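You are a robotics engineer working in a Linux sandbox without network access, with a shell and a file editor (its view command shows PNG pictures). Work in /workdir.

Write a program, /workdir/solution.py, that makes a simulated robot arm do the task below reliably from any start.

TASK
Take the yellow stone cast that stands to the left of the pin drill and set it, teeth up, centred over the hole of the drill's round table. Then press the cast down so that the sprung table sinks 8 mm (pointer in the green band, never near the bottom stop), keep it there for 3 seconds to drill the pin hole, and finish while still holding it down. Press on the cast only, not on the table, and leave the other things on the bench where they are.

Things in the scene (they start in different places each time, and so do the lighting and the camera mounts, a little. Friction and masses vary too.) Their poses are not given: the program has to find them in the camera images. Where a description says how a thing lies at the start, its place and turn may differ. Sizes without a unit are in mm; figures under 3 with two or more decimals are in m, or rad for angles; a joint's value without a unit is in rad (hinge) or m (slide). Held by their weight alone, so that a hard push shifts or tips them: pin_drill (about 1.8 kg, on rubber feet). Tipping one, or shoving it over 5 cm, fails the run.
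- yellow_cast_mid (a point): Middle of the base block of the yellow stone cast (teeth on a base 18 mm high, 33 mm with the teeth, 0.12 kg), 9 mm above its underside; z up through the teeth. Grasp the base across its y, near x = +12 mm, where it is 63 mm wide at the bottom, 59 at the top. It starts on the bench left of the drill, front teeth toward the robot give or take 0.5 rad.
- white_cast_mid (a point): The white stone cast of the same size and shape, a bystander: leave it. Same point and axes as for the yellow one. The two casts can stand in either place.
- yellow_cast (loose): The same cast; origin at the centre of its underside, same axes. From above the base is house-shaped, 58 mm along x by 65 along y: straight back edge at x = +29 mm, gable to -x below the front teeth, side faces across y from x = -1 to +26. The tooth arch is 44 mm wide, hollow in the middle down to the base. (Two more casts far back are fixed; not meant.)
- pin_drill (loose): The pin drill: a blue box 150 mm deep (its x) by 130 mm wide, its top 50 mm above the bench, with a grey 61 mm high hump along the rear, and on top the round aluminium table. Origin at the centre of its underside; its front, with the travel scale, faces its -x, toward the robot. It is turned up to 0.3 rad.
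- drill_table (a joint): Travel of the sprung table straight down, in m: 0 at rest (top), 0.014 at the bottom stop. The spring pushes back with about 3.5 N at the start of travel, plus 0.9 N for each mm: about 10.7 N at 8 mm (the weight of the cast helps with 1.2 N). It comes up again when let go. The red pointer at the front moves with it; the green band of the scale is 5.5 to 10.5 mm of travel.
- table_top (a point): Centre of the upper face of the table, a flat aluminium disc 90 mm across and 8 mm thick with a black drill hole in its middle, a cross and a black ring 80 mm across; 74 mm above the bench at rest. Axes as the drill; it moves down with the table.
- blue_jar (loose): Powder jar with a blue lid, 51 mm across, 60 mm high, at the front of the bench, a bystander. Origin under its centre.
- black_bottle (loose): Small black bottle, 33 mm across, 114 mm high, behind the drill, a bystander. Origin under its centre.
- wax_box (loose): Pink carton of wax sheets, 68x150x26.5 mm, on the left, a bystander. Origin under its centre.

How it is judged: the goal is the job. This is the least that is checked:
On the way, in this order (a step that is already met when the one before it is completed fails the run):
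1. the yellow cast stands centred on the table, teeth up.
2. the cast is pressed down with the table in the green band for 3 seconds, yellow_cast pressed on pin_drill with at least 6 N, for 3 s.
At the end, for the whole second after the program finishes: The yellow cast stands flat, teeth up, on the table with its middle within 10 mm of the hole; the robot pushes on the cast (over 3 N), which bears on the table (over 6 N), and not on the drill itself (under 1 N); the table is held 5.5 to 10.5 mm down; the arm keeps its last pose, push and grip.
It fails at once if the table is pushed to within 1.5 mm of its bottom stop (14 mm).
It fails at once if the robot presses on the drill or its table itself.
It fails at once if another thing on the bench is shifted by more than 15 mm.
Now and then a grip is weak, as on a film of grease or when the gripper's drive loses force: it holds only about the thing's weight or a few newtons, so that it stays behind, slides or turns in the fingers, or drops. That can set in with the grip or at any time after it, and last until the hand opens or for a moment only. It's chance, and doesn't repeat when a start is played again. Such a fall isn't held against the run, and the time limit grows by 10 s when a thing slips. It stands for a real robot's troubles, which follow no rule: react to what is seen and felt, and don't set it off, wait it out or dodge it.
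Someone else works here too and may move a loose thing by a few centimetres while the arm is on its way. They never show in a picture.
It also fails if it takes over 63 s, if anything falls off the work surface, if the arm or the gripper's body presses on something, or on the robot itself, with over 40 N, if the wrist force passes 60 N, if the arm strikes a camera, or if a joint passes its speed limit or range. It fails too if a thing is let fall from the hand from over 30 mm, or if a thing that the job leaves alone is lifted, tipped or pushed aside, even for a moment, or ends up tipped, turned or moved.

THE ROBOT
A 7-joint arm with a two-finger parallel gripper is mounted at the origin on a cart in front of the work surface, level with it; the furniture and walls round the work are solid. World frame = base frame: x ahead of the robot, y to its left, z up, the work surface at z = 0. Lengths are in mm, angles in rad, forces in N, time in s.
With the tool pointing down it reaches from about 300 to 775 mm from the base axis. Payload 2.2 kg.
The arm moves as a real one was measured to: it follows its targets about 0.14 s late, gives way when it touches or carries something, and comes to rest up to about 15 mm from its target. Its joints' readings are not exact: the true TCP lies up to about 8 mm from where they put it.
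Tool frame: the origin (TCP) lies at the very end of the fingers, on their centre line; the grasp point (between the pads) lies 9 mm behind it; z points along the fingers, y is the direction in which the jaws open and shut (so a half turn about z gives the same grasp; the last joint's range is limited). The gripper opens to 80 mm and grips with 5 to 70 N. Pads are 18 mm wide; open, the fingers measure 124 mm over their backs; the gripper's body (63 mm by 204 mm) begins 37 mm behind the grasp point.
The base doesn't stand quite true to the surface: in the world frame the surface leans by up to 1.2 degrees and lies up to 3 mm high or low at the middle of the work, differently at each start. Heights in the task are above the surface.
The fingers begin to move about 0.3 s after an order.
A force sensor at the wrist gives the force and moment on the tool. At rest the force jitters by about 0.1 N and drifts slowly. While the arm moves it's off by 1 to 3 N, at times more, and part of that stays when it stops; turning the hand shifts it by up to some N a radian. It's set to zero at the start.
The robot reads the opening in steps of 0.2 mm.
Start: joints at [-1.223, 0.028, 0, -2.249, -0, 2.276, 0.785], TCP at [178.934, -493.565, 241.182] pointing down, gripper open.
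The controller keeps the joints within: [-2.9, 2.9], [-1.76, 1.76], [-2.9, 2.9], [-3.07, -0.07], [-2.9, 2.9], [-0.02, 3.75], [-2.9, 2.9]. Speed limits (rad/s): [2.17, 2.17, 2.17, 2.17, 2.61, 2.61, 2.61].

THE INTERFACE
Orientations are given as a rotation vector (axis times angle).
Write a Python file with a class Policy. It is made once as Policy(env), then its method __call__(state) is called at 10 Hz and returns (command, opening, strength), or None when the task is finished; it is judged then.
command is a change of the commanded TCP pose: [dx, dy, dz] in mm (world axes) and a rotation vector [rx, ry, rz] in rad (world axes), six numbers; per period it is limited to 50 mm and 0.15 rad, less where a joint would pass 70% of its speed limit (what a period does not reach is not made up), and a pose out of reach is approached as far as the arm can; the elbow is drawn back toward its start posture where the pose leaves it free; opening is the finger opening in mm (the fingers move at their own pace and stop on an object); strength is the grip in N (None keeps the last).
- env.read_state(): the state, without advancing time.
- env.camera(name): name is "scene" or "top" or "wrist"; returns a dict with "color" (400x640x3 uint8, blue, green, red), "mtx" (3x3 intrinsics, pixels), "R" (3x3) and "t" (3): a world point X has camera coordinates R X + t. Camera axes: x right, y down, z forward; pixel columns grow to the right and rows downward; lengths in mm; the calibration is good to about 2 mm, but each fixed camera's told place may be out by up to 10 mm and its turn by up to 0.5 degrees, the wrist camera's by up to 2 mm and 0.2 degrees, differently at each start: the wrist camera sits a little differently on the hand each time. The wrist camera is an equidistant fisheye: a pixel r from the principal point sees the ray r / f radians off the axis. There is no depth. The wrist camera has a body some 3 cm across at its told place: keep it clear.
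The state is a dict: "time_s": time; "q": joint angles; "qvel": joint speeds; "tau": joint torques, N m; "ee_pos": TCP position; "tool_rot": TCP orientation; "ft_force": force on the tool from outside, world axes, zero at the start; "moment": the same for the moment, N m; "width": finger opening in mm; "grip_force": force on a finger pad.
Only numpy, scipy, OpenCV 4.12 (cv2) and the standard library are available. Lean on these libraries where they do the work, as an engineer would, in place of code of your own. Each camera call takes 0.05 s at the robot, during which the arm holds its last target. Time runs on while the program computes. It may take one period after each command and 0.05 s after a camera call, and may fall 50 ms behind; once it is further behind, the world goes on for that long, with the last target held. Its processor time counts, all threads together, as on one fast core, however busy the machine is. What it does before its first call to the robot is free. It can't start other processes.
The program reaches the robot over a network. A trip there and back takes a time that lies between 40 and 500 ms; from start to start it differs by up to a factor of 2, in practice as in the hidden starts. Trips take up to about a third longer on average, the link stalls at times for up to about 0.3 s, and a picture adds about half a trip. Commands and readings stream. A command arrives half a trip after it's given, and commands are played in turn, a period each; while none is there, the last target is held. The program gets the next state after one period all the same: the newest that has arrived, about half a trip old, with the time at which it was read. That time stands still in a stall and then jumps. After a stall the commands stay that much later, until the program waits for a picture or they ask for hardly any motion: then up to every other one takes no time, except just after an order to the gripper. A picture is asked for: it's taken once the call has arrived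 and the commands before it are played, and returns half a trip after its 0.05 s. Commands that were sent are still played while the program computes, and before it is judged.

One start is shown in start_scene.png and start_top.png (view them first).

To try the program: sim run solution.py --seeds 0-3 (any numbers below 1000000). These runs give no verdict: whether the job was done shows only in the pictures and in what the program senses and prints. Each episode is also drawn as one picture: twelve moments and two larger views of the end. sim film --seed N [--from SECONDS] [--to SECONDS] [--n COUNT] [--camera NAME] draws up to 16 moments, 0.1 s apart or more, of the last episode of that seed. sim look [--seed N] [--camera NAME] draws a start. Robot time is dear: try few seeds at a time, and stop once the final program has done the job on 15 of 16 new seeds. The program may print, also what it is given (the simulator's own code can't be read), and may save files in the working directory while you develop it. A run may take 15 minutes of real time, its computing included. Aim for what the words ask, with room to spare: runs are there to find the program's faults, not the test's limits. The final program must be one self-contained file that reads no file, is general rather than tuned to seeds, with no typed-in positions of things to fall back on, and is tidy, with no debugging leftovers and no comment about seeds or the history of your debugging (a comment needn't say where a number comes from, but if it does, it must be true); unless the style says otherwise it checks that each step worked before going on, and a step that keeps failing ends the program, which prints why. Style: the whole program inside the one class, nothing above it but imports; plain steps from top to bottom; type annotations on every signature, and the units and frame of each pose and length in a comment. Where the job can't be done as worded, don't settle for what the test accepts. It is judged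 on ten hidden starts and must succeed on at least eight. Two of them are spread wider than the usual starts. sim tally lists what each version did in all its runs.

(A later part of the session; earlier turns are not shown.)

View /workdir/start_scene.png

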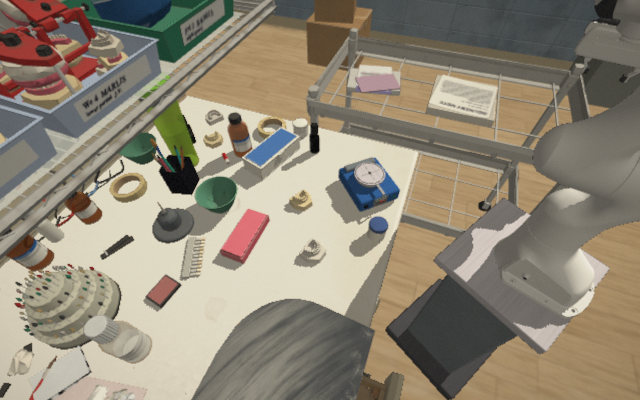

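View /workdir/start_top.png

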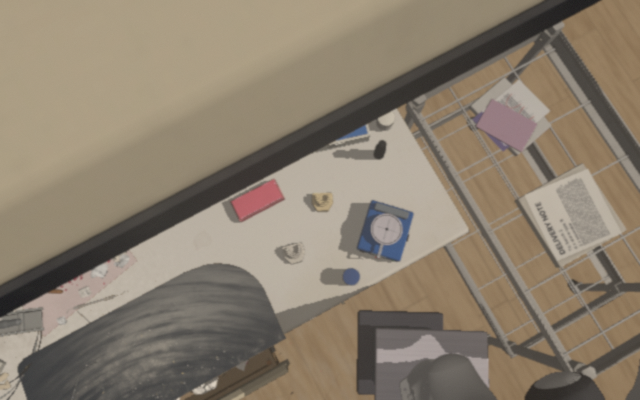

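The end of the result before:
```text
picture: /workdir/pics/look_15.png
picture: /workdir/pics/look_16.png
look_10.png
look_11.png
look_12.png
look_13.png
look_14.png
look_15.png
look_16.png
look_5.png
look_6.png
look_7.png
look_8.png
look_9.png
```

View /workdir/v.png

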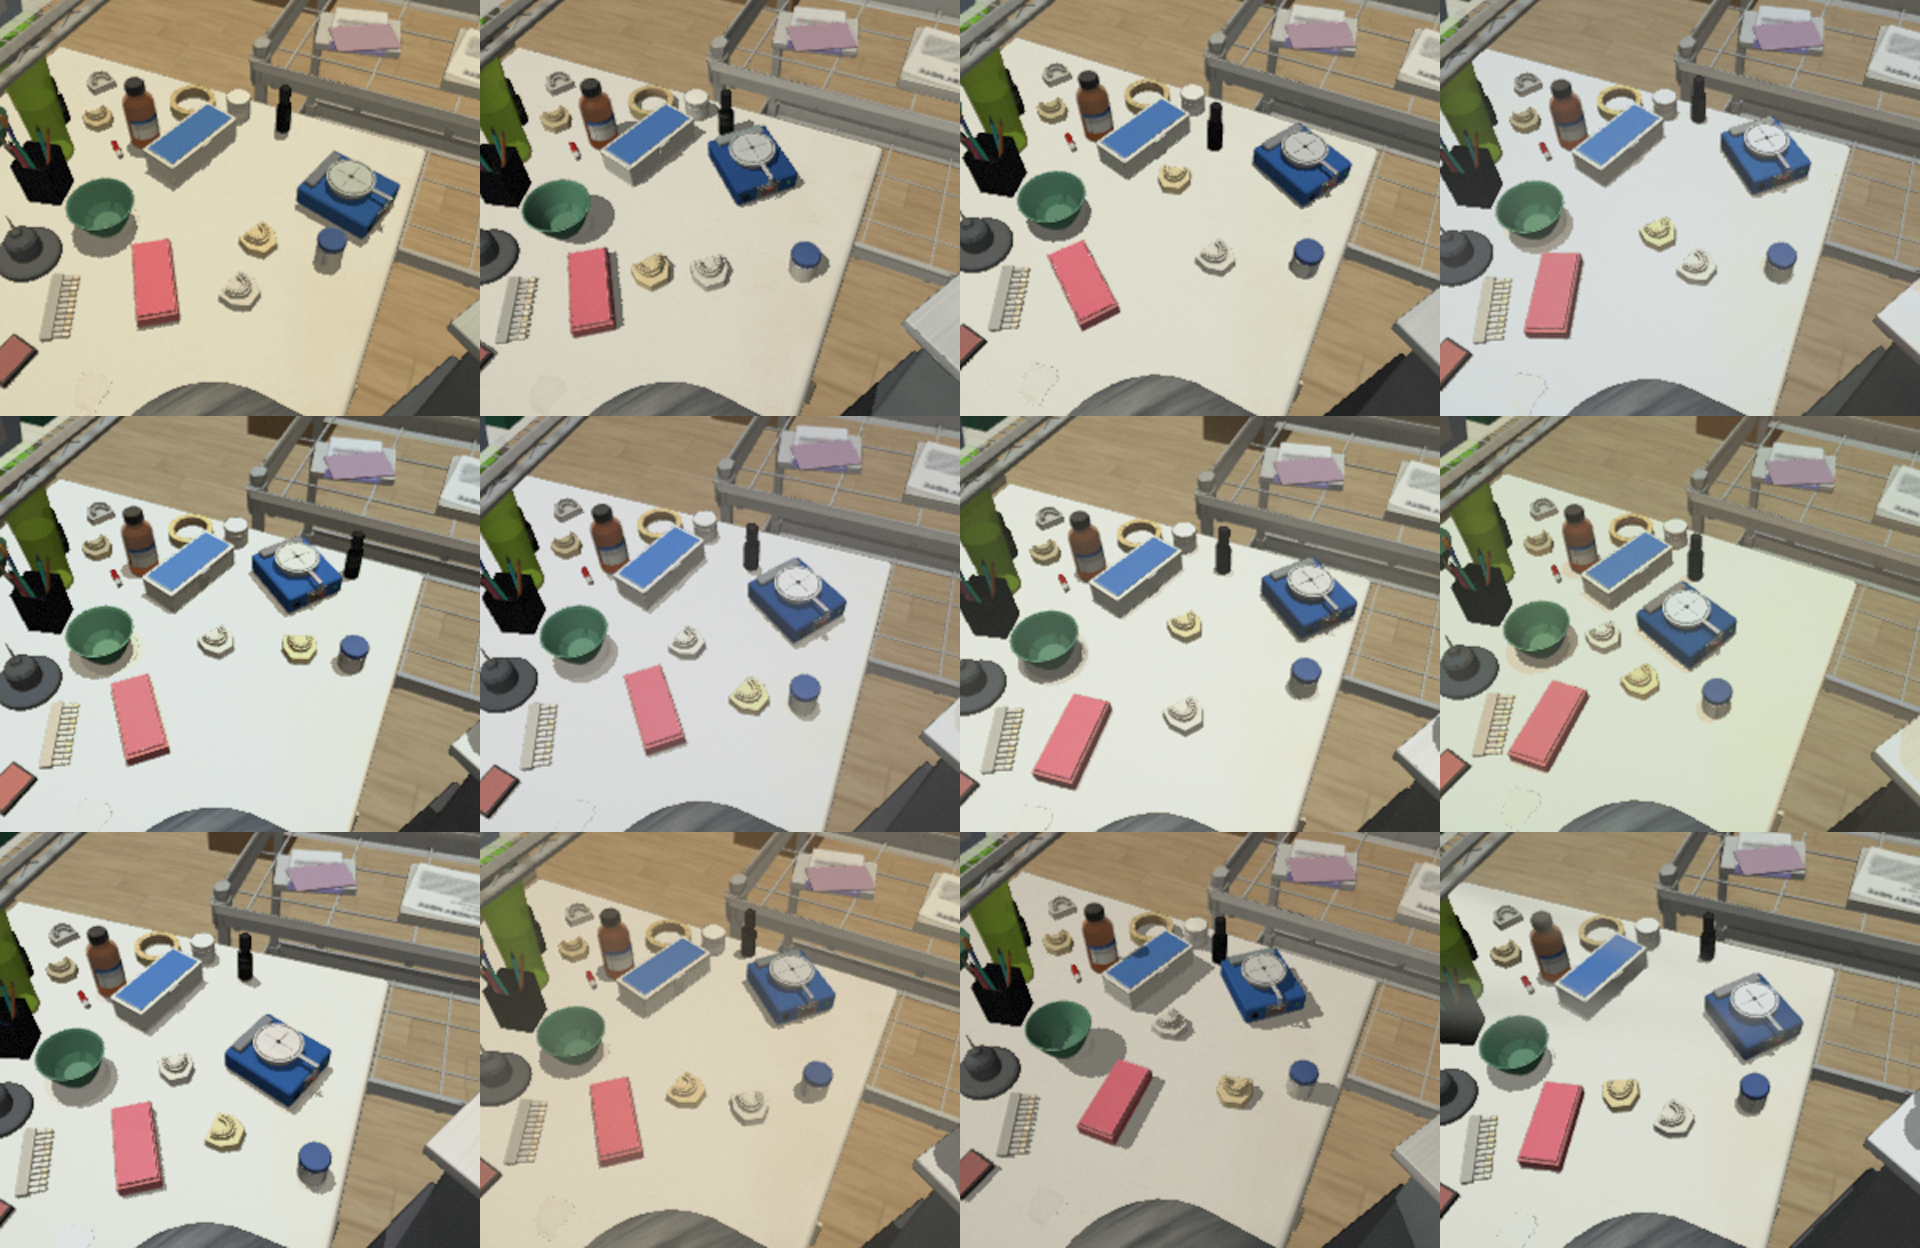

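```bash
cd /workdir; cat > u.py <<'E'
import numpy as np, cv2, pickle, glob
from scipy.spatial.transform import Rotation as Rot
def proj(c,X,fish=False):
    P=X@np.array(c['R']).T+c['t'];K=np.array(c['mtx'])
    if fish:
        r=np.hypot(P[...,0],P[...,1]);s=np.arctan2(r,P[...,2])/np.maximum(r,1e-9)
    else: s=1/P[...,2]
    return np.stack([K[0,0]*P[...,0]*s+K[0,2],K[1,1]*P[...,1]*s+K[1,2]],-1)
def rect(c,xr,yr,z,res,fish=False):
    xs=np.arange(xr[1],xr[0],-res);ys=np.arange(yr[1],yr[0],-res)
    X,Y=np.meshgrid(xs,ys,indexing='ij')
    uv=proj(c,np.stack([X,Y,np.full_like(X,z)],-1),fish).astype('f')
    return cv2.remap(c['color'],uv[...,0],uv[...,1],cv2.INTER_CUBIC)
def ray(c,uv,fish=False):
    K=np.array(c['mtx']);p=(np.array(uv,float)-K[:2,2])/K[0,0]
    if fish:
        r=np.linalg.norm(p);d=np.r_[p/r*np.sin(r),np.cos(r)]
    else: d=np.r_[p,1]
    R=np.array(c['R']);return -R.T@c['t'],R.T@d
E
python3 -c "
from u import *
o=[]
for f in sorted(glob.glob('data/p0*')):
    d=pickle.load(open(f,'rb'));row=[]
    for n in ['scene','top']:
        im=rect(d[n],(100,1000),(-400,600),0,1.25)
        for x in range(100,1000,100): cv2.line(im,(0,int((1000-x)/1.25)),(800,int((1000-x)/1.25)),(0,0,255),1);cv2.putText(im,str(x),(0,int((1000-x)/1.25)),0,.4,(0,0,255))
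        for y in range(-400,600,100): cv2.line(im,(int((600-y)/1.25),0),(int((600-y)/1.25),800),(0,0,255),1);cv2.putText(im,str(y),(int((600-y)/1.25),10),0,.4,(0,0,255))
        row.append(im)
    o.append(np.hstack(row))
    st=d['st'];Rt=Rot.from_rotvec(st['tool_rot']).as_matrix();c=d['wrist']
    print(Rt.T@(-np.array(c['R']).T@c['t']-st['ee_pos']),np.array(c['R'])@Rt,Rt)
cv2.imwrite('v.png',np.vstack(o))"
```

View /workdir/v.png

```text
[ 74.39510919  -0.43430486 -92.76581561] [[ 2.24608149e-04  9.99999971e-01  9.07911740e-05]
 [-9.39910118e-01  2.42109574e-04 -3.41421896e-01]
 [-3.41421908e-01 -8.64940285e-06  9.39910145e-01]] [[ 3.40824886e-01 -9.40126730e-01 -3.58884037e-04]
 [-9.40126199e-01 -3.40825075e-01  9.99278319e-04]
 [-1.06176494e-03 -3.18263398e-06 -9.99999436e-01]]
[ 74.39519984  -0.43513135 -92.76356114] [[ 2.26700246e-04  9.99999970e-01  9.11929712e-05]
 [-9.39910596e-01  2.44213128e-04 -3.41420580e-01]
 [-3.41420592e-01 -8.31311039e-06  9.39910623e-01]] [[ 3.40852015e-01 -9.40116894e-01 -3.59079937e-04]
 [-9.40116361e-01 -3.40852204e-01  1.00143929e-03]
 [-1.06386318e-03 -3.76567741e-06 -9.99999434e-01]]
```

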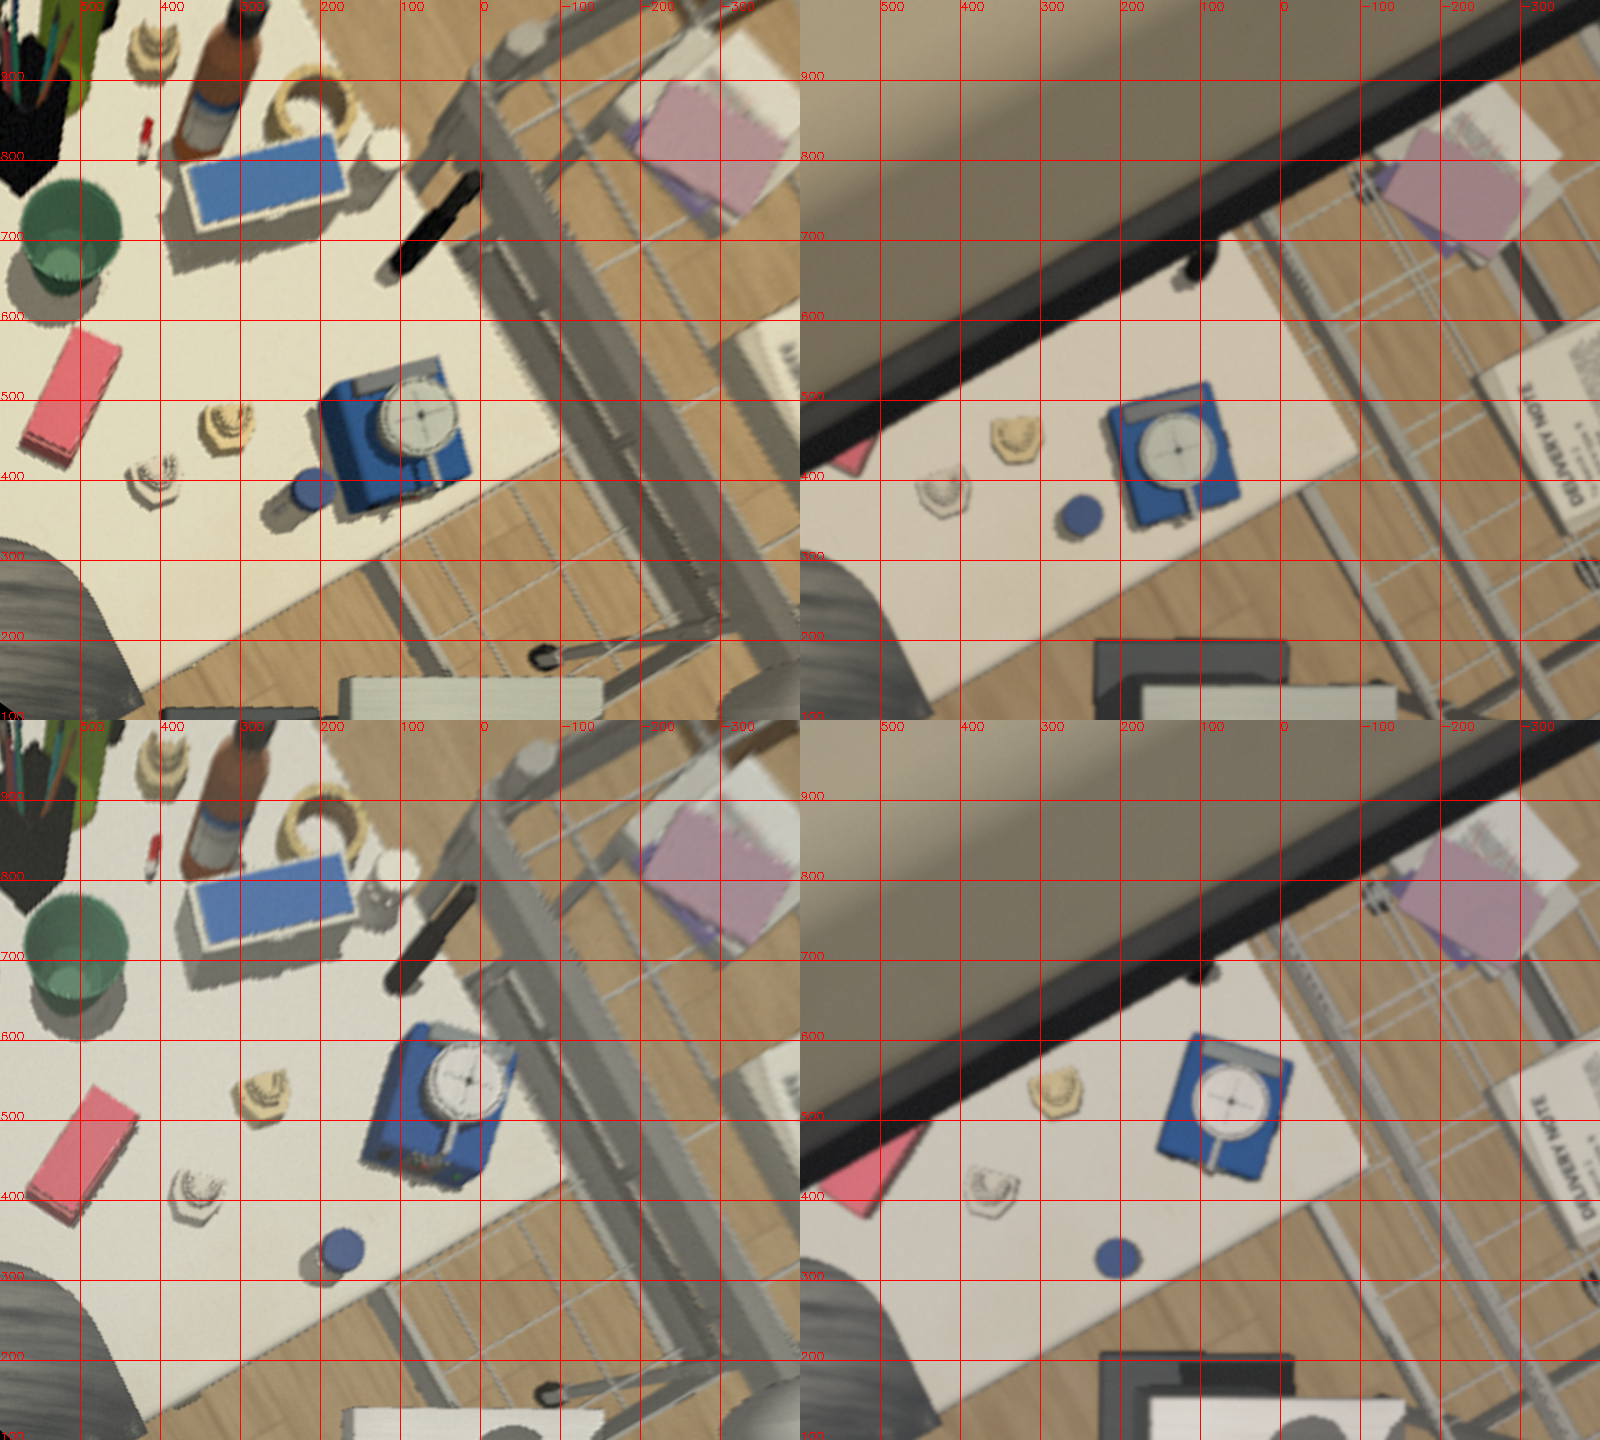

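```bash
cd /workdir; python3 -c "
from u import *
d=pickle.load(open(sorted(glob.glob('data/p0*'))[0],'rb'))
cv2.imwrite('v.png',np.vstack([cv2.resize(d[n]['color'],None,fx=2,fy=2,interpolation=cv2.INTER_CUBIC) for n in ['scene','top']]))"; ls pics
```

View /workdir/v.png

```text
look_10.png
look_11.png
look_12.png
look_13.png
look_14.png
look_15.png
look_16.png
look_5.png
look_6.png
look_7.png
look_8.png
look_9.png
```

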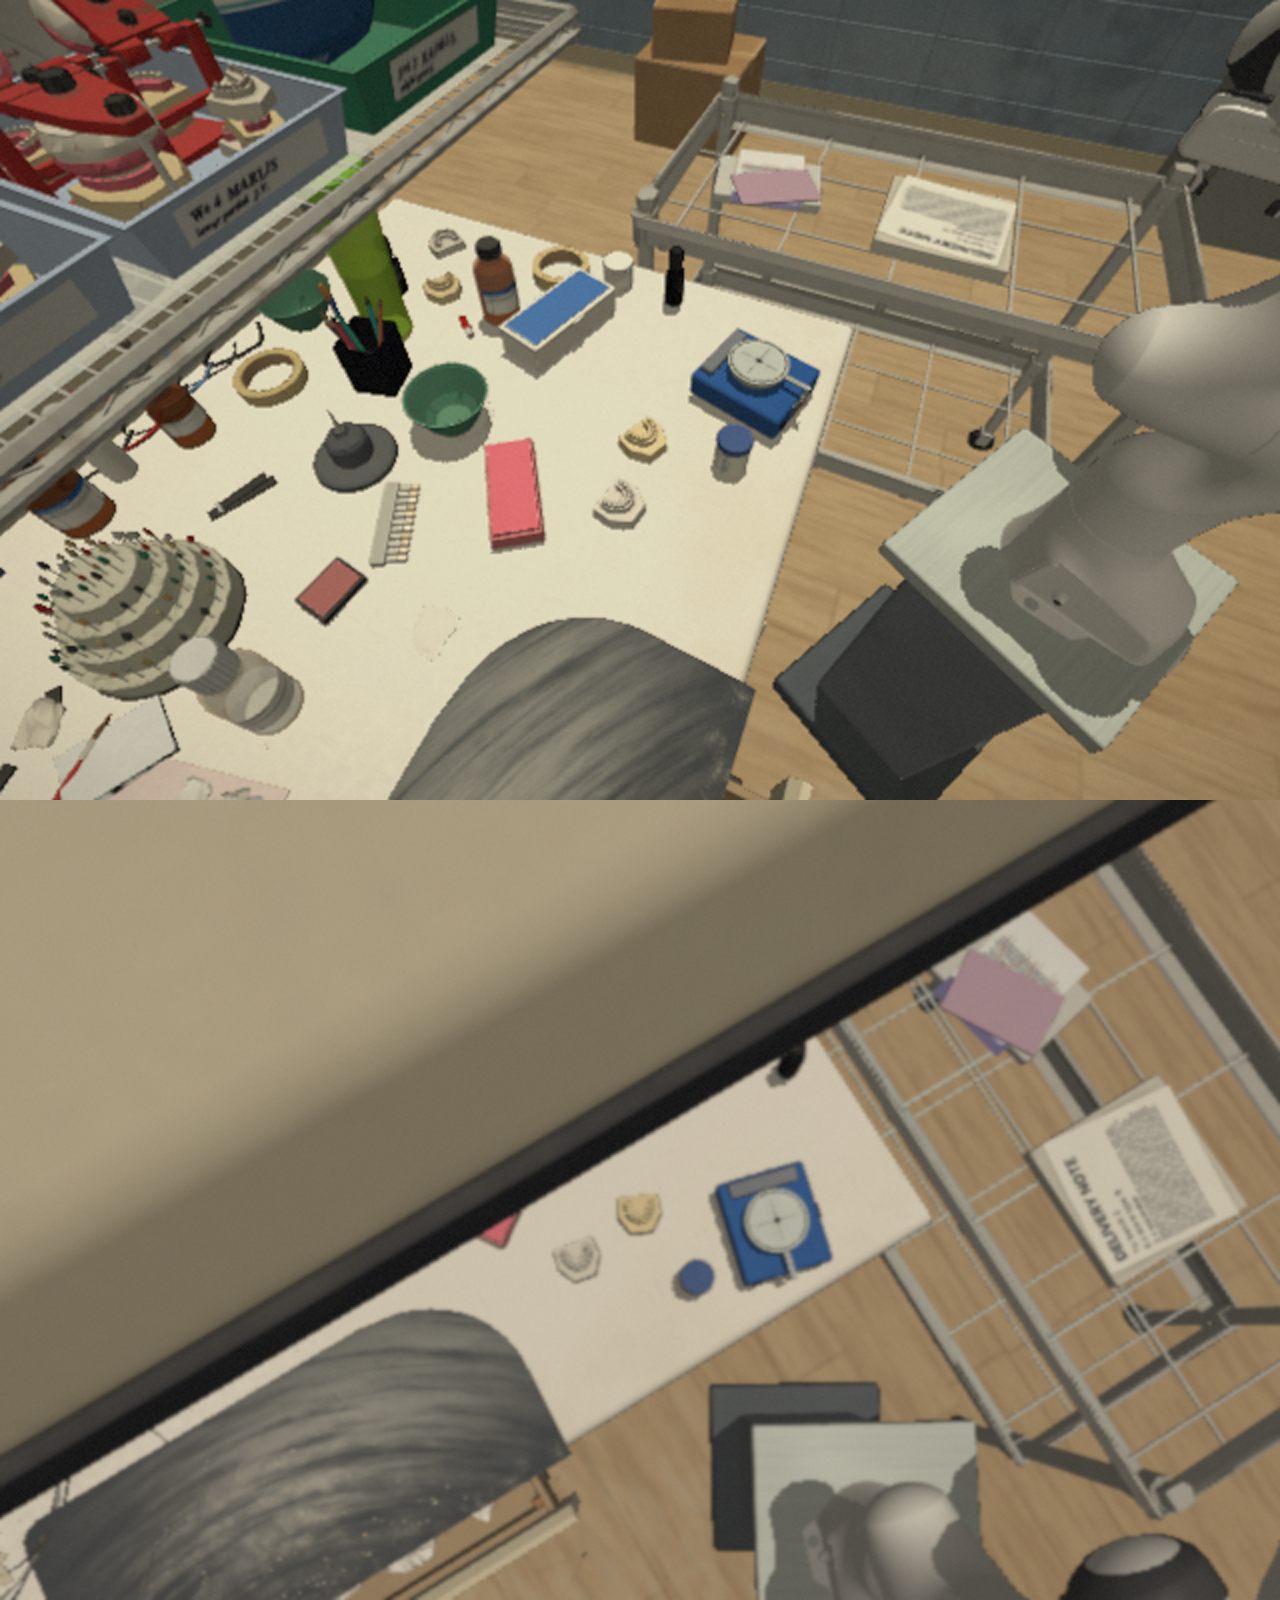

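```bash
cd /workdir; python3 -c "
from u import *
np.set_printoptions(precision=0,suppress=True)
ds=[pickle.load(open(f,'rb')) for f in sorted(glob.glob('data/p0*'))];d=ds[0]
for uv in [(288,8),(200,80),(100,180),(0,262)]:
    o,r=ray(d['scene'],uv);print([o+r*(z-o[2])/r[2] for z in (300,400,500)])
def plane(c,a,b):
    o,r=ray(c,a);_,r2=ray(c,b);n=np.cross(r,r2);return n/np.linalg.norm(n),o
n,o=plane(d['top'],(835/2,(1030-800)/2),(1160/2,(1500-800)/2))
for uv in [(330,112),(450,145),(540,168)]:
    o2,r=ray(d['scene'],uv);print('rail',o2+r*(n@(o-o2))/(n@r))
for uv in [(640,5),(320,180),(0,358)]:
    o,r=ray(d['top'],uv);print([o+r*(z-o[2])/r[2] for z in (700,900,1100,1200)])
"
```

```text
[array([1088.,    4.,  300.]), array([862., 144., 400.]), array([636., 285., 500.])]
[array([842., 437., 300.]), array([670., 482., 400.]), array([498., 527., 500.])]
[array([628., 735., 300.]), array([503., 714., 400.]), array([378., 694., 500.])]
[array([538., 906., 300.]), array([433., 848., 400.]), array([328., 790., 500.])]
rail [733.  84. 114.]
rail [ 404. -129.   97.]
rail [ 188. -265.   95.]
[array([ 672., -165.,  700.]), array([564., -23., 900.]), array([ 456.,  118., 1100.]), array([ 402.,  189., 1200.])]
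[array([417., 318., 700.]), array([385., 316., 900.]), array([ 353.,  314., 1100.]), array([ 337.,  313., 1200.])]
[array([175., 767., 700.]), array([215., 631., 900.]), array([ 255.,  496., 1100.]), array([ 275.,  428., 1200.])]
```

```bash
cd /workdir; cat > probe1.py <<'E'
import numpy as np, cv2, pickle, time
from scipy.spatial.transform import Rotation as Rot
class Policy:
    def __init__(s, env):
        s.env=env; s.g=s.run(); s.log=[]; s.pics=[]; s.op=80
    def __call__(s, st):
        s.st=st
        if not s.log: s.p=st['ee_pos'].copy(); s.R=Rot.from_rotvec(st['tool_rot']); s.yaw=np.arctan2(*s.R.as_matrix()[[1,0],0])
        s.log.append((st,s.p.copy(),s.yaw))
        c=next(s.g,None)
        if c is None:
            pickle.dump((s.log,s.pics),open('data/p1_%d.pkl'%int(time.time()*1000),'wb')); return None
        return c,s.op,20
    def move(s,p,yaw,T):
        n=int(T*10);p0=s.p.copy();y0=s.yaw
        for i in range(1,n+1):
            u=i/n;u=u*u*(3-2*u)
            q=p0+(np.array(p)-p0)*u;y=y0+(yaw-y0)*u
            c=np.r_[q-s.p,0,0,y-s.yaw];s.p=q;s.yaw=y
            yield c
    def wait(s,n):
        for i in range(n): yield np.zeros(6)
    def snap(s,n='wrist'):
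        c=s.env.camera(n);c['st']=s.env.read_state();c['name']=n;s.pics.append(c)
        st=c['st'];print(n,round(st['time_s'],2),(st['ee_pos']-s.p).round(1),st['ft_force'].round(1),st['q'].round(2),(Rot.from_rotvec(st['tool_rot'])*(Rot.from_euler('z',s.yaw)*Rot.from_euler('x',np.pi)).inv()).as_rotvec().round(3));return c
    def run(s):
        c=s.snap('scene');s.snap('top')
        xs=np.arange(280,680,2.);ys=np.arange(100,520,2.);X,Y=np.meshgrid(xs,ys,indexing='ij')
        P=np.stack([X,Y,X*0+15],-1)@c['R'].T+c['t'];uv=(P@c['mtx'].T);uv=(uv[...,:2]/uv[...,2:]).astype('f')
        im=cv2.remap(c['color'],uv[...,0],uv[...,1],1).astype('f')+5;im/=np.median(im.reshape(-1,3),0)
        sc=np.minimum(im[...,1],im[...,2])/im[...,0]-1;sc[im[...,1]<.4]=0
        sc=cv2.blur(sc,(21,21));i=np.unravel_index(sc.argmax(),sc.shape);cast=np.array([X[i],Y[i]]);print(cast,sc.max())
        yield from s.move([430,-150,241],0.8,2.2)
        yield from s.move([500,80,200],np.pi,2.6)
        yield from s.wait(10);s.snap()
        for z in (160,100,70):
            yield from s.move([cast[0]+12,cast[1],z],np.pi,1.5)
            yield from s.wait(10);s.snap()
        s.op=0
        yield from s.wait(15);s.snap();s.snap('scene')
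E
sim run probe1.py --seeds 1; ls pics data
```

```text
seed 1: ran (17.71 s)
  peaks (forces smoothed over 0.04 s; joint_speed as a share of its limit): {'wrist_N': 0.82, 'joint_speed': 0.4}
  printed:
    scene 0.15 [-0. -0.  0.] [ 0.1 -0.   0. ] [-1.22  0.03  0.   -2.25  0.    2.28  0.79] [ 0.001  0.    -0.   ]
    top 0.35 [ 0. -0.  0.] [-0.1  0.2  0.2] [-1.22  0.03  0.   -2.25 -0.    2.28  0.79] [0.001 0.    0.   ]
    [458. 324.] 0.20677418
    wrist 6.35 [-6.5  0.2 -0.3] [-2.7  0.6 -0.1] [ 0.    0.03  0.16 -2.36  0.01  2.39 -2.19] [ 0.011  0.01  -0.019]
    wrist 9.06 [-3.  -4.3 -1.5] [-2.8  0.9  0. ] [ 0.44  0.28  0.16 -2.15 -0.06  2.43 -1.72] [0.003 0.004 0.007]
    wrist 11.77 [-2.  -5.3  0.2] [-2.2  0.8  0.2] [ 0.53  0.4   0.07 -2.15 -0.06  2.54 -1.72] [-0.012  0.004  0.009]
    wrist 14.47 [-3.7 -5.7  1.2] [-2.5  1.2  0.1] [ 0.56  0.46  0.03 -2.15 -0.04  2.6  -1.72] [-0.011  0.004 -0.   ]
    wrist 16.17 [-3.8 -5.6  1.2] [-2.3  1.   0.3] [ 0.57  0.46  0.03 -2.15 -0.04  2.6  -1.72] [-0.012  0.004 -0.003]
    scene 16.36 [-3.8 -5.6  1.2] [-2.5  1.   0. ] [ 0.57  0.46  0.03 -2.15 -0.04  2.6  -1.72] [-0.012  0.004 -0.004]
seed 1 drawn, picture: /workdir/pics/film_3_1.png
1 run
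data:
p0_1799221073520.pkl
p0_1799221074149.pkl
p1_1799221204680.pkl

pics:
film_3_1.png
look_10.png
look_11.png
look_12.png
look_13.png
look_14.png
look_15.png
look_16.png
look_5.png
look_6.png
look_7.png
look_8.png
look_9.png
```

```bash
cd /workdir; python3 -c "
from u import *
log,pics=pickle.load(open(sorted(glob.glob('data/p1*'))[-1],'rb'))
ims=[cv2.resize(p['color'],None,fx=1.5,fy=1.5,interpolation=cv2.INTER_CUBIC) for p in pics[2:]]
cv2.imwrite('v.png',np.vstack([np.hstack(ims[i:i+2]) for i in (0,2,4)]))
np.set_printoptions(precision=1,suppress=True)
for st,p,y in log[45:110]: print(round(st['time_s'],2),p,st['ee_pos']-p,st['ft_force'])
"
```

View /workdir/v.png

View /workdir/pics/film_3_1.png

```text
4.85 [497.4  71.5 201.5] [-13.4 -18.1   3.8] [-2.   1.5  0.2]
4.95 [498.8  76.1 200.7] [-12.2 -14.8   3.1] [-2.9  0.7 -0.1]
5.05 [499.7  79.  200.2] [-10.9 -10.9   2.2] [-3.1  1.2  0. ]
5.15 [500.  80. 200.] [-9.4 -6.4  1.3] [-2.4  1.   0.5]
5.26 [500.  80. 200.] [-8.  -2.   0.4] [-2.6  1.5 -0.4]
5.35 [500.  80. 200.] [-7.3  0.3 -0.1] [-2.5  0.8 -0.1]
5.45 [500.  80. 200.] [-6.9  1.1 -0.3] [-2.6  0.7 -0. ]
5.55 [500.  80. 200.] [-6.7  0.9 -0.2] [-2.5  0.8  0.2]
5.65 [500.  80. 200.] [-6.6  0.4 -0.2] [-2.7  0.8 -0.1]
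5.75 [500.  80. 200.] [-6.5  0.2 -0.2] [-2.5  1.   0. ]
5.85 [500.  80. 200.] [-6.5  0.2 -0.2] [-2.6  0.9  0.1]
5.94 [500.  80. 200.] [-6.5  0.2 -0.2] [-2.8  0.9  0.3]
6.05 [500.  80. 200.] [-6.5  0.3 -0.2] [-2.7  1.1  0.1]
6.15 [500.  80. 200.] [-6.5  0.3 -0.2] [-2.8  0.9  0.2]
6.45 [499.6  83.1 199.5] [-6.1 -2.8  0.2] [-2.8  0.8  0.1]
6.55 [498.5  91.9 198.1] [ -5.1 -11.4   1.7] [-2.6  0.9  0.2]
6.65 [496.9 105.4 195.8] [ -3.7 -23.2   3.8] [-2.5  0.2  0.2]
6.75 [494.7 122.8 193. ] [ -2.2 -35.4   6.1] [-2.1  0.1  0.3]
6.85 [492.2 143.3 189.6] [ -1.  -46.    7.9] [-2.4  0.4 -0.2]
6.96 [489.4 165.9 185.9] [ -0.5 -52.1   9. ] [-3.2  0.6  0.4]
7.06 [486.5 189.8 182. ] [ -0.3 -56.   10. ] [-2.3  0.2 -0.3]
7.15 [483.5 214.2 178. ] [ -0.4 -59.6  10.9] [-2.6  1.6  0.2]
7.25 [480.6 238.1 174.1] [ -0.9 -59.7  11.3] [-2.7  0.5 -0.2]
7.35 [477.8 260.7 170.4] [ -1.7 -58.2  11.3] [-3.4  0.2  0.2]
7.45 [475.3 281.2 167. ] [ -2.4 -55.4  10.9] [-2.1  1.1  0.8]
7.55 [473.1 298.6 164.2] [ -3.1 -51.2  10.1] [-2.8  0.3  0. ]
7.65 [471.5 312.1 161.9] [ -3.8 -44.4   8.8] [-2.7  0.4  0.1]
7.75 [470.4 320.9 160.5] [ -4.7 -34.8   6.9] [-2.8  0.2  0.8]
7.85 [470. 324. 160.] [ -5.9 -22.2   4.4] [-3.1  1.9 -0.1]
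7.95 [470. 324. 160.] [ -7.  -10.3   1.8] [-2.   1.5  0.3]
8.05 [470. 324. 160.] [-7.3 -3.3  0. ] [-3.   2.  -0.3]
8.15 [470. 324. 160.] [-6.4 -1.4 -0.9] [-2.5  1.2  0.2]
8.25 [470. 324. 160.] [-5.1 -2.3 -1. ] [-2.8  0.9  0. ]
8.35 [470. 324. 160.] [-4.  -3.5 -0.9] [-2.6  0.7  0.1]
8.45 [470. 324. 160.] [-3.5 -4.  -1. ] [-2.4  1.  -0.2]
8.55 [470. 324. 160.] [-3.4 -4.1 -1.1] [-2.6  1.1  0.3]
8.64 [470. 324. 160.] [-3.4 -4.  -1.2] [-2.8  0.9  0.1]
8.75 [470. 324. 160.] [-3.4 -4.  -1.3] [-2.5  0.9  0.2]
8.85 [470. 324. 160.] [-3.2 -4.  -1.4] [-2.6  1.1  0.1]
9.16 [470.  324.  159.2] [-2.9 -4.3 -0.7] [-2.6  0.9  0.1]
9.26 [470.  324.  157.1] [-2.9 -4.3  1.4] [-2.7  1.1  0.3]
9.36 [470.  324.  153.8] [-2.8 -4.5  4.7] [-2.7  0.8  0. ]
9.46 [470.  324.  149.5] [-2.8 -4.8  8.5] [-2.5  0.9 -0.1]
9.56 [470.  324.  144.4] [-3.1 -5.2 12. ] [-2.2  1.1  0.6]
9.66 [470.  324.  138.9] [-3.2 -5.2 14.6] [-2.7  0.6  0.6]
9.76 [470. 324. 133.] [-3.  -5.  16.2] [-2.6  0.9  0.7]
9.86 [470. 324. 127.] [-2.8 -4.8 16.7] [-2.4  0.8  0.3]
9.96 [470.  324.  121.1] [-2.6 -4.6 16.5] [-2.7  0.8  0.1]
10.06 [470.  324.  115.6] [-2.4 -4.5 15.7] [-2.1  1.1  0.4]
10.16 [470.  324.  110.5] [-2.3 -4.4 14.6] [-2.5  0.6  0.5]
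10.26 [470.  324.  106.2] [-2.3 -4.4 13. ] [-2.1  0.9  0.3]
10.36 [470.  324.  102.9] [-2.3 -4.4 10.9] [-2.2  0.9  0.2]
10.46 [470.  324.  100.8] [-2.4 -4.4  8.4] [-2.3  1.1  0.2]
10.56 [470. 324. 100.] [-2.4 -4.5  5.2] [-2.4  0.8 -0.4]
10.66 [470. 324. 100.] [-2.5 -4.6  2.4] [-2.5  1.   0.1]
10.76 [470. 324. 100.] [-2.5 -4.7  0.8] [-2.7  0.9 -0.3]
10.86 [470. 324. 100.] [-2.5 -4.8  0.4] [-2.2  1.   0.2]
10.96 [470. 324. 100.] [-2.4 -4.8  0.4] [-2.1  1.2  0.2]
11.06 [470. 324. 100.] [-2.3 -4.9  0.3] [-2.4  0.9  0.2]
11.16 [470. 324. 100.] [-2.3 -5.   0.3] [-2.2  1.  -0.1]
11.26 [470. 324. 100.] [-2.2 -5.   0.3] [-2.2  1.   0.3]
11.36 [470. 324. 100.] [-2.2 -5.1  0.3] [-2.2  0.9  0.4]
11.46 [470. 324. 100.] [-2.1 -5.2  0.2] [-2.4  1.   0.3]
11.56 [470. 324. 100.] [-2.1 -5.2  0.2] [-2.2  0.8  0.1]
11.87 [470.  324.   99.6] [-2.  -5.3  0.5] [-2.3  0.9 -0.1]
```

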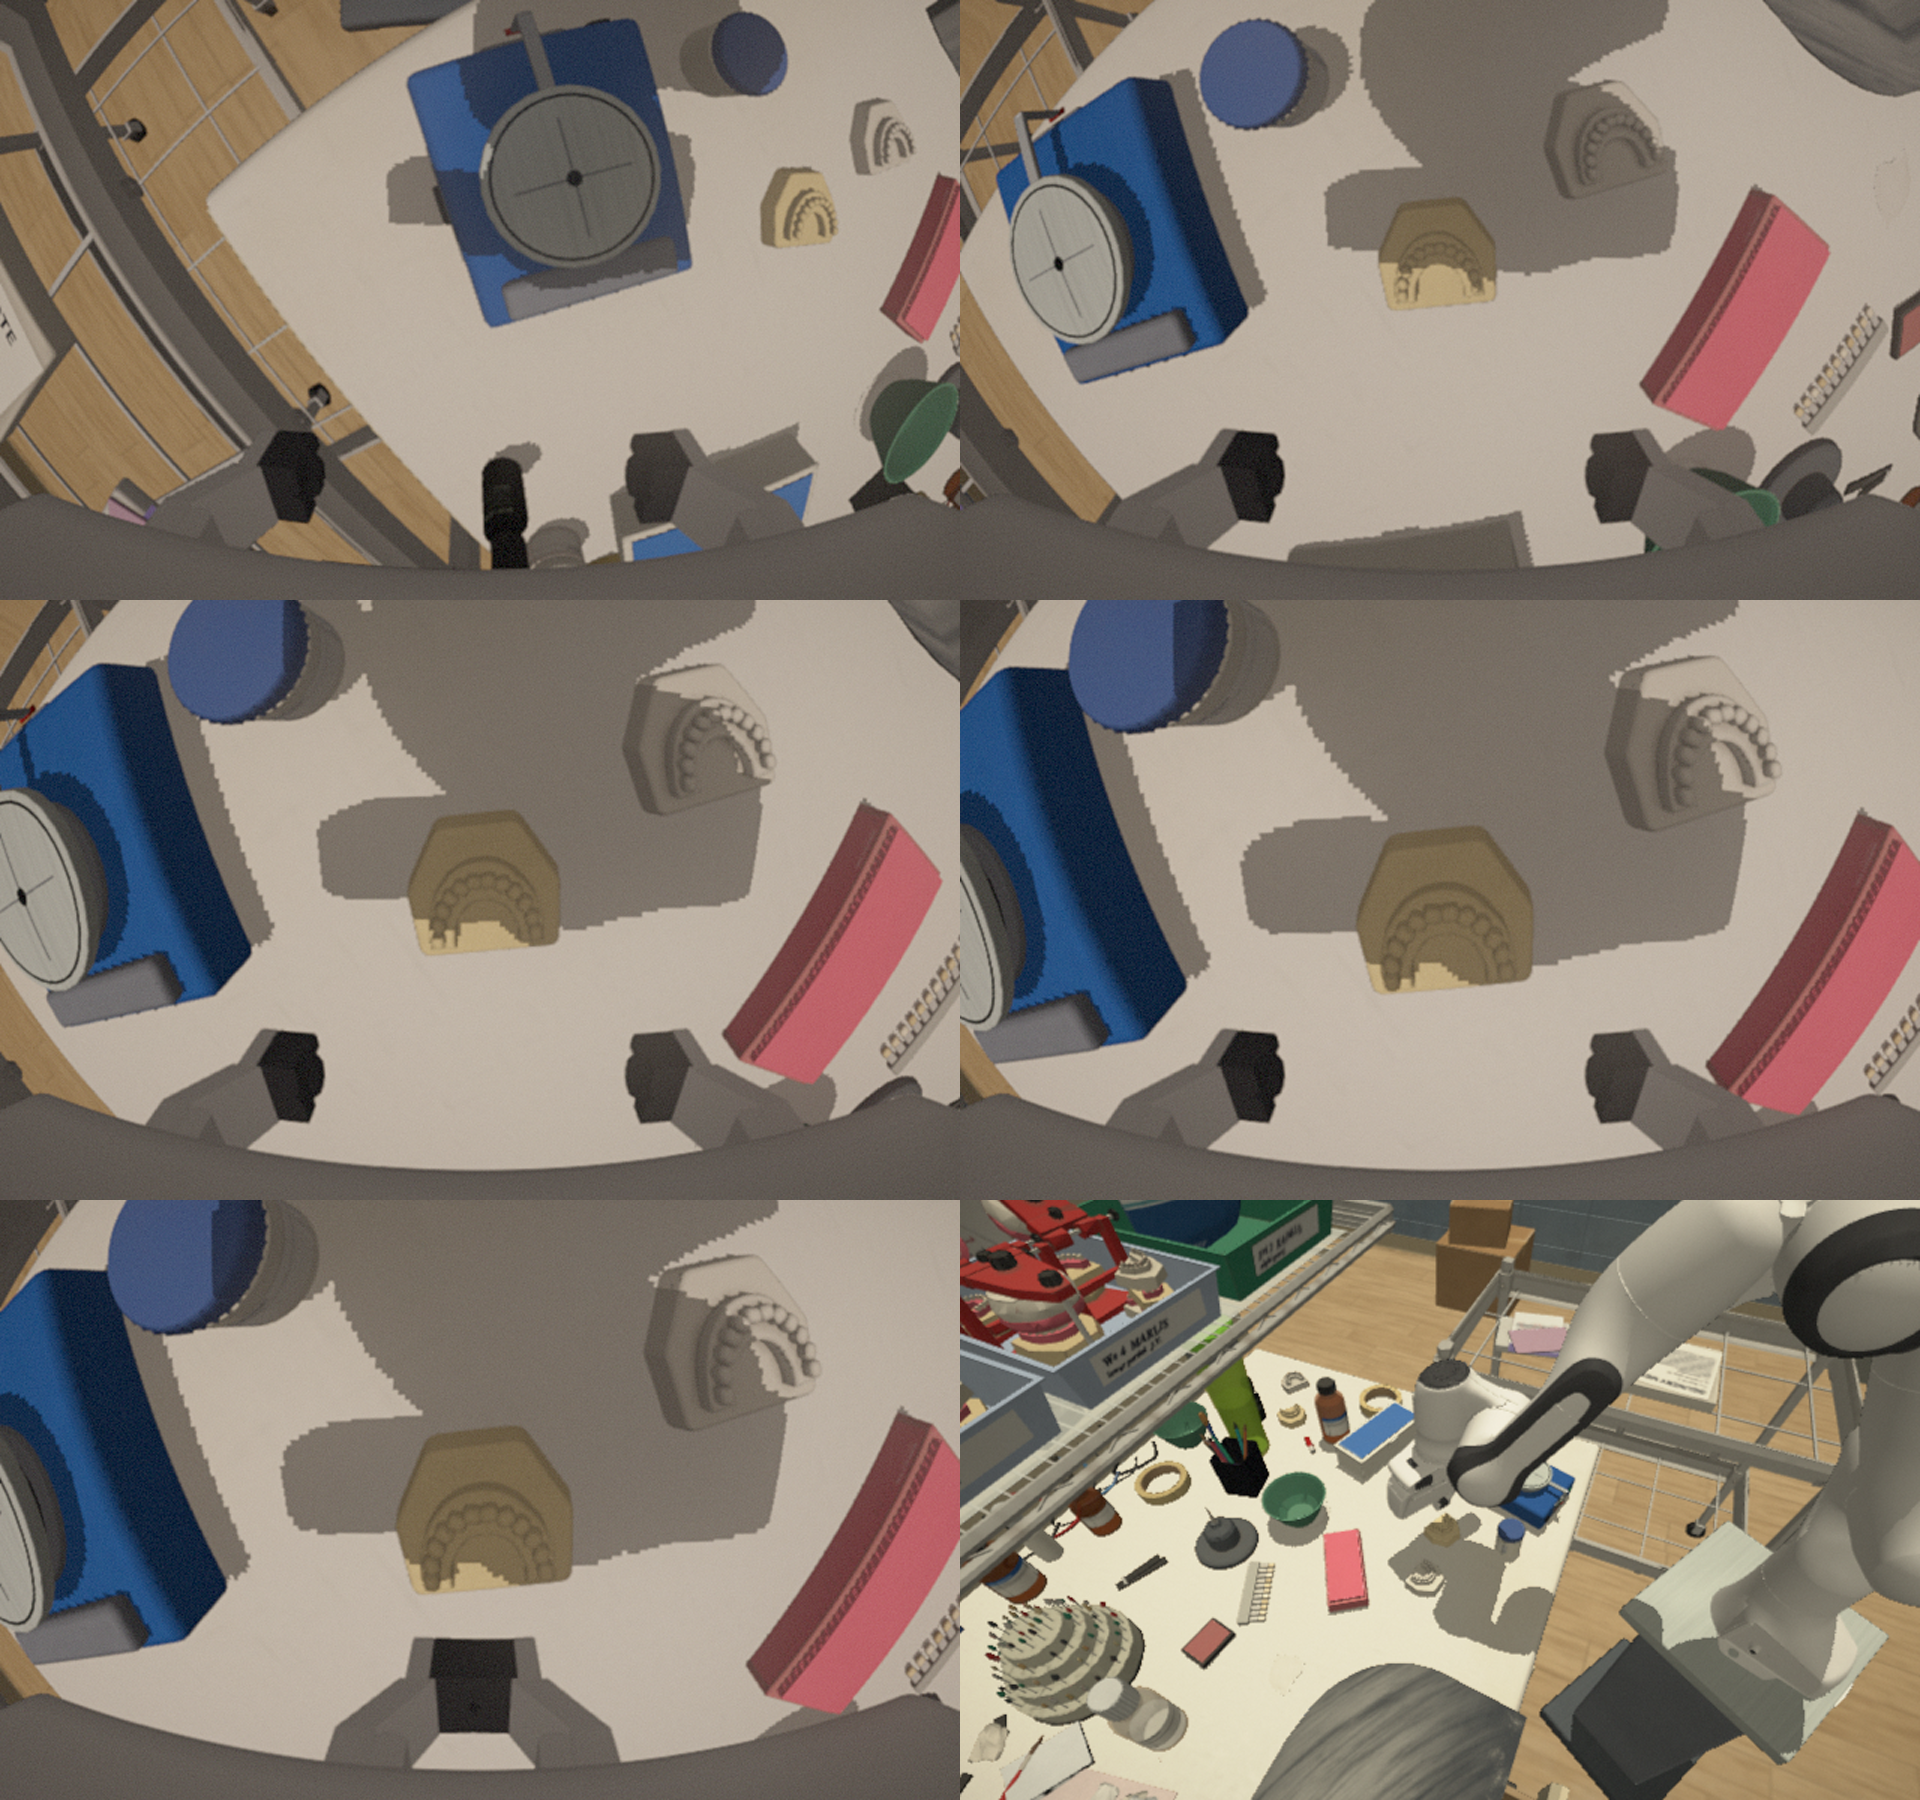

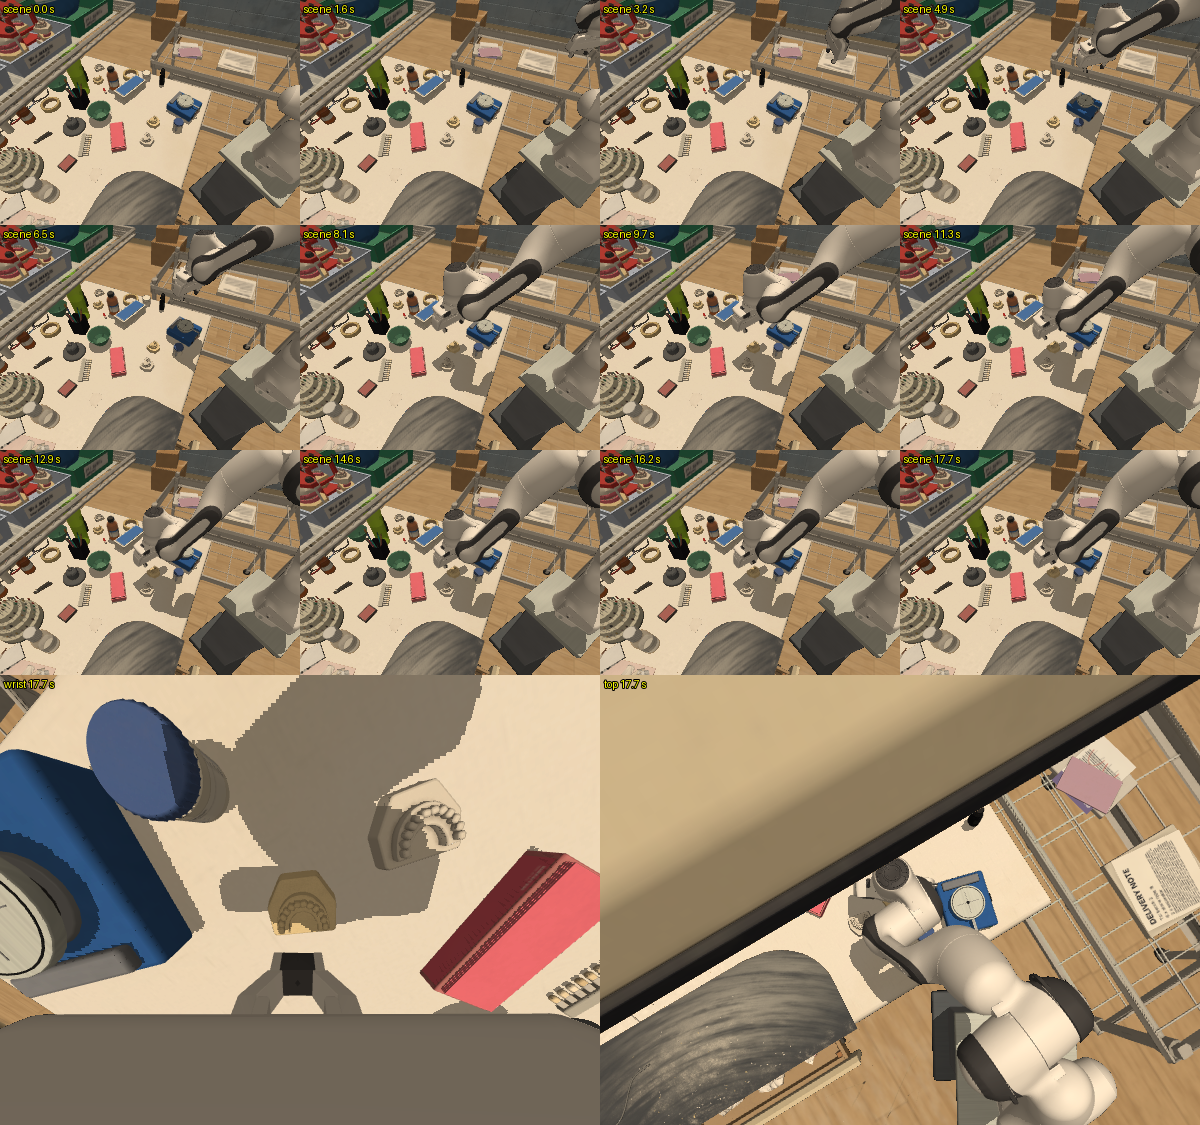

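```bash
cd /workdir; python3 -c "
from u import *
log,pics=pickle.load(open(sorted(glob.glob('data/p1*'))[-1],'rb'))
o=[]
for z in (0,18,31):
  row=[]
  for p in (pics[2],pics[3],pics[5]):
    im=rect(p,(410,510),(274,374),z,0.2,True)
    im=np.clip(im*1.3,0,255).astype('u1')
    for k in range(0,500,50): im[k,::4]=(0,0,255);im[::4,k]=(0,0,255)
    row.append(im)
  o.append(np.hstack(row))
cv2.imwrite('v.png',np.vstack(o))
for p in pics[2:6]: print(-p['R'].T@p['t'])
"
```

View /workdir/v.png

```text
[420.00588435  80.17771643 293.23176718]
[392.99495501 318.47186166 251.70357916]
[393.97389217 318.67746596 193.25157323]
[392.33041736 318.89217242 164.29292108]
```

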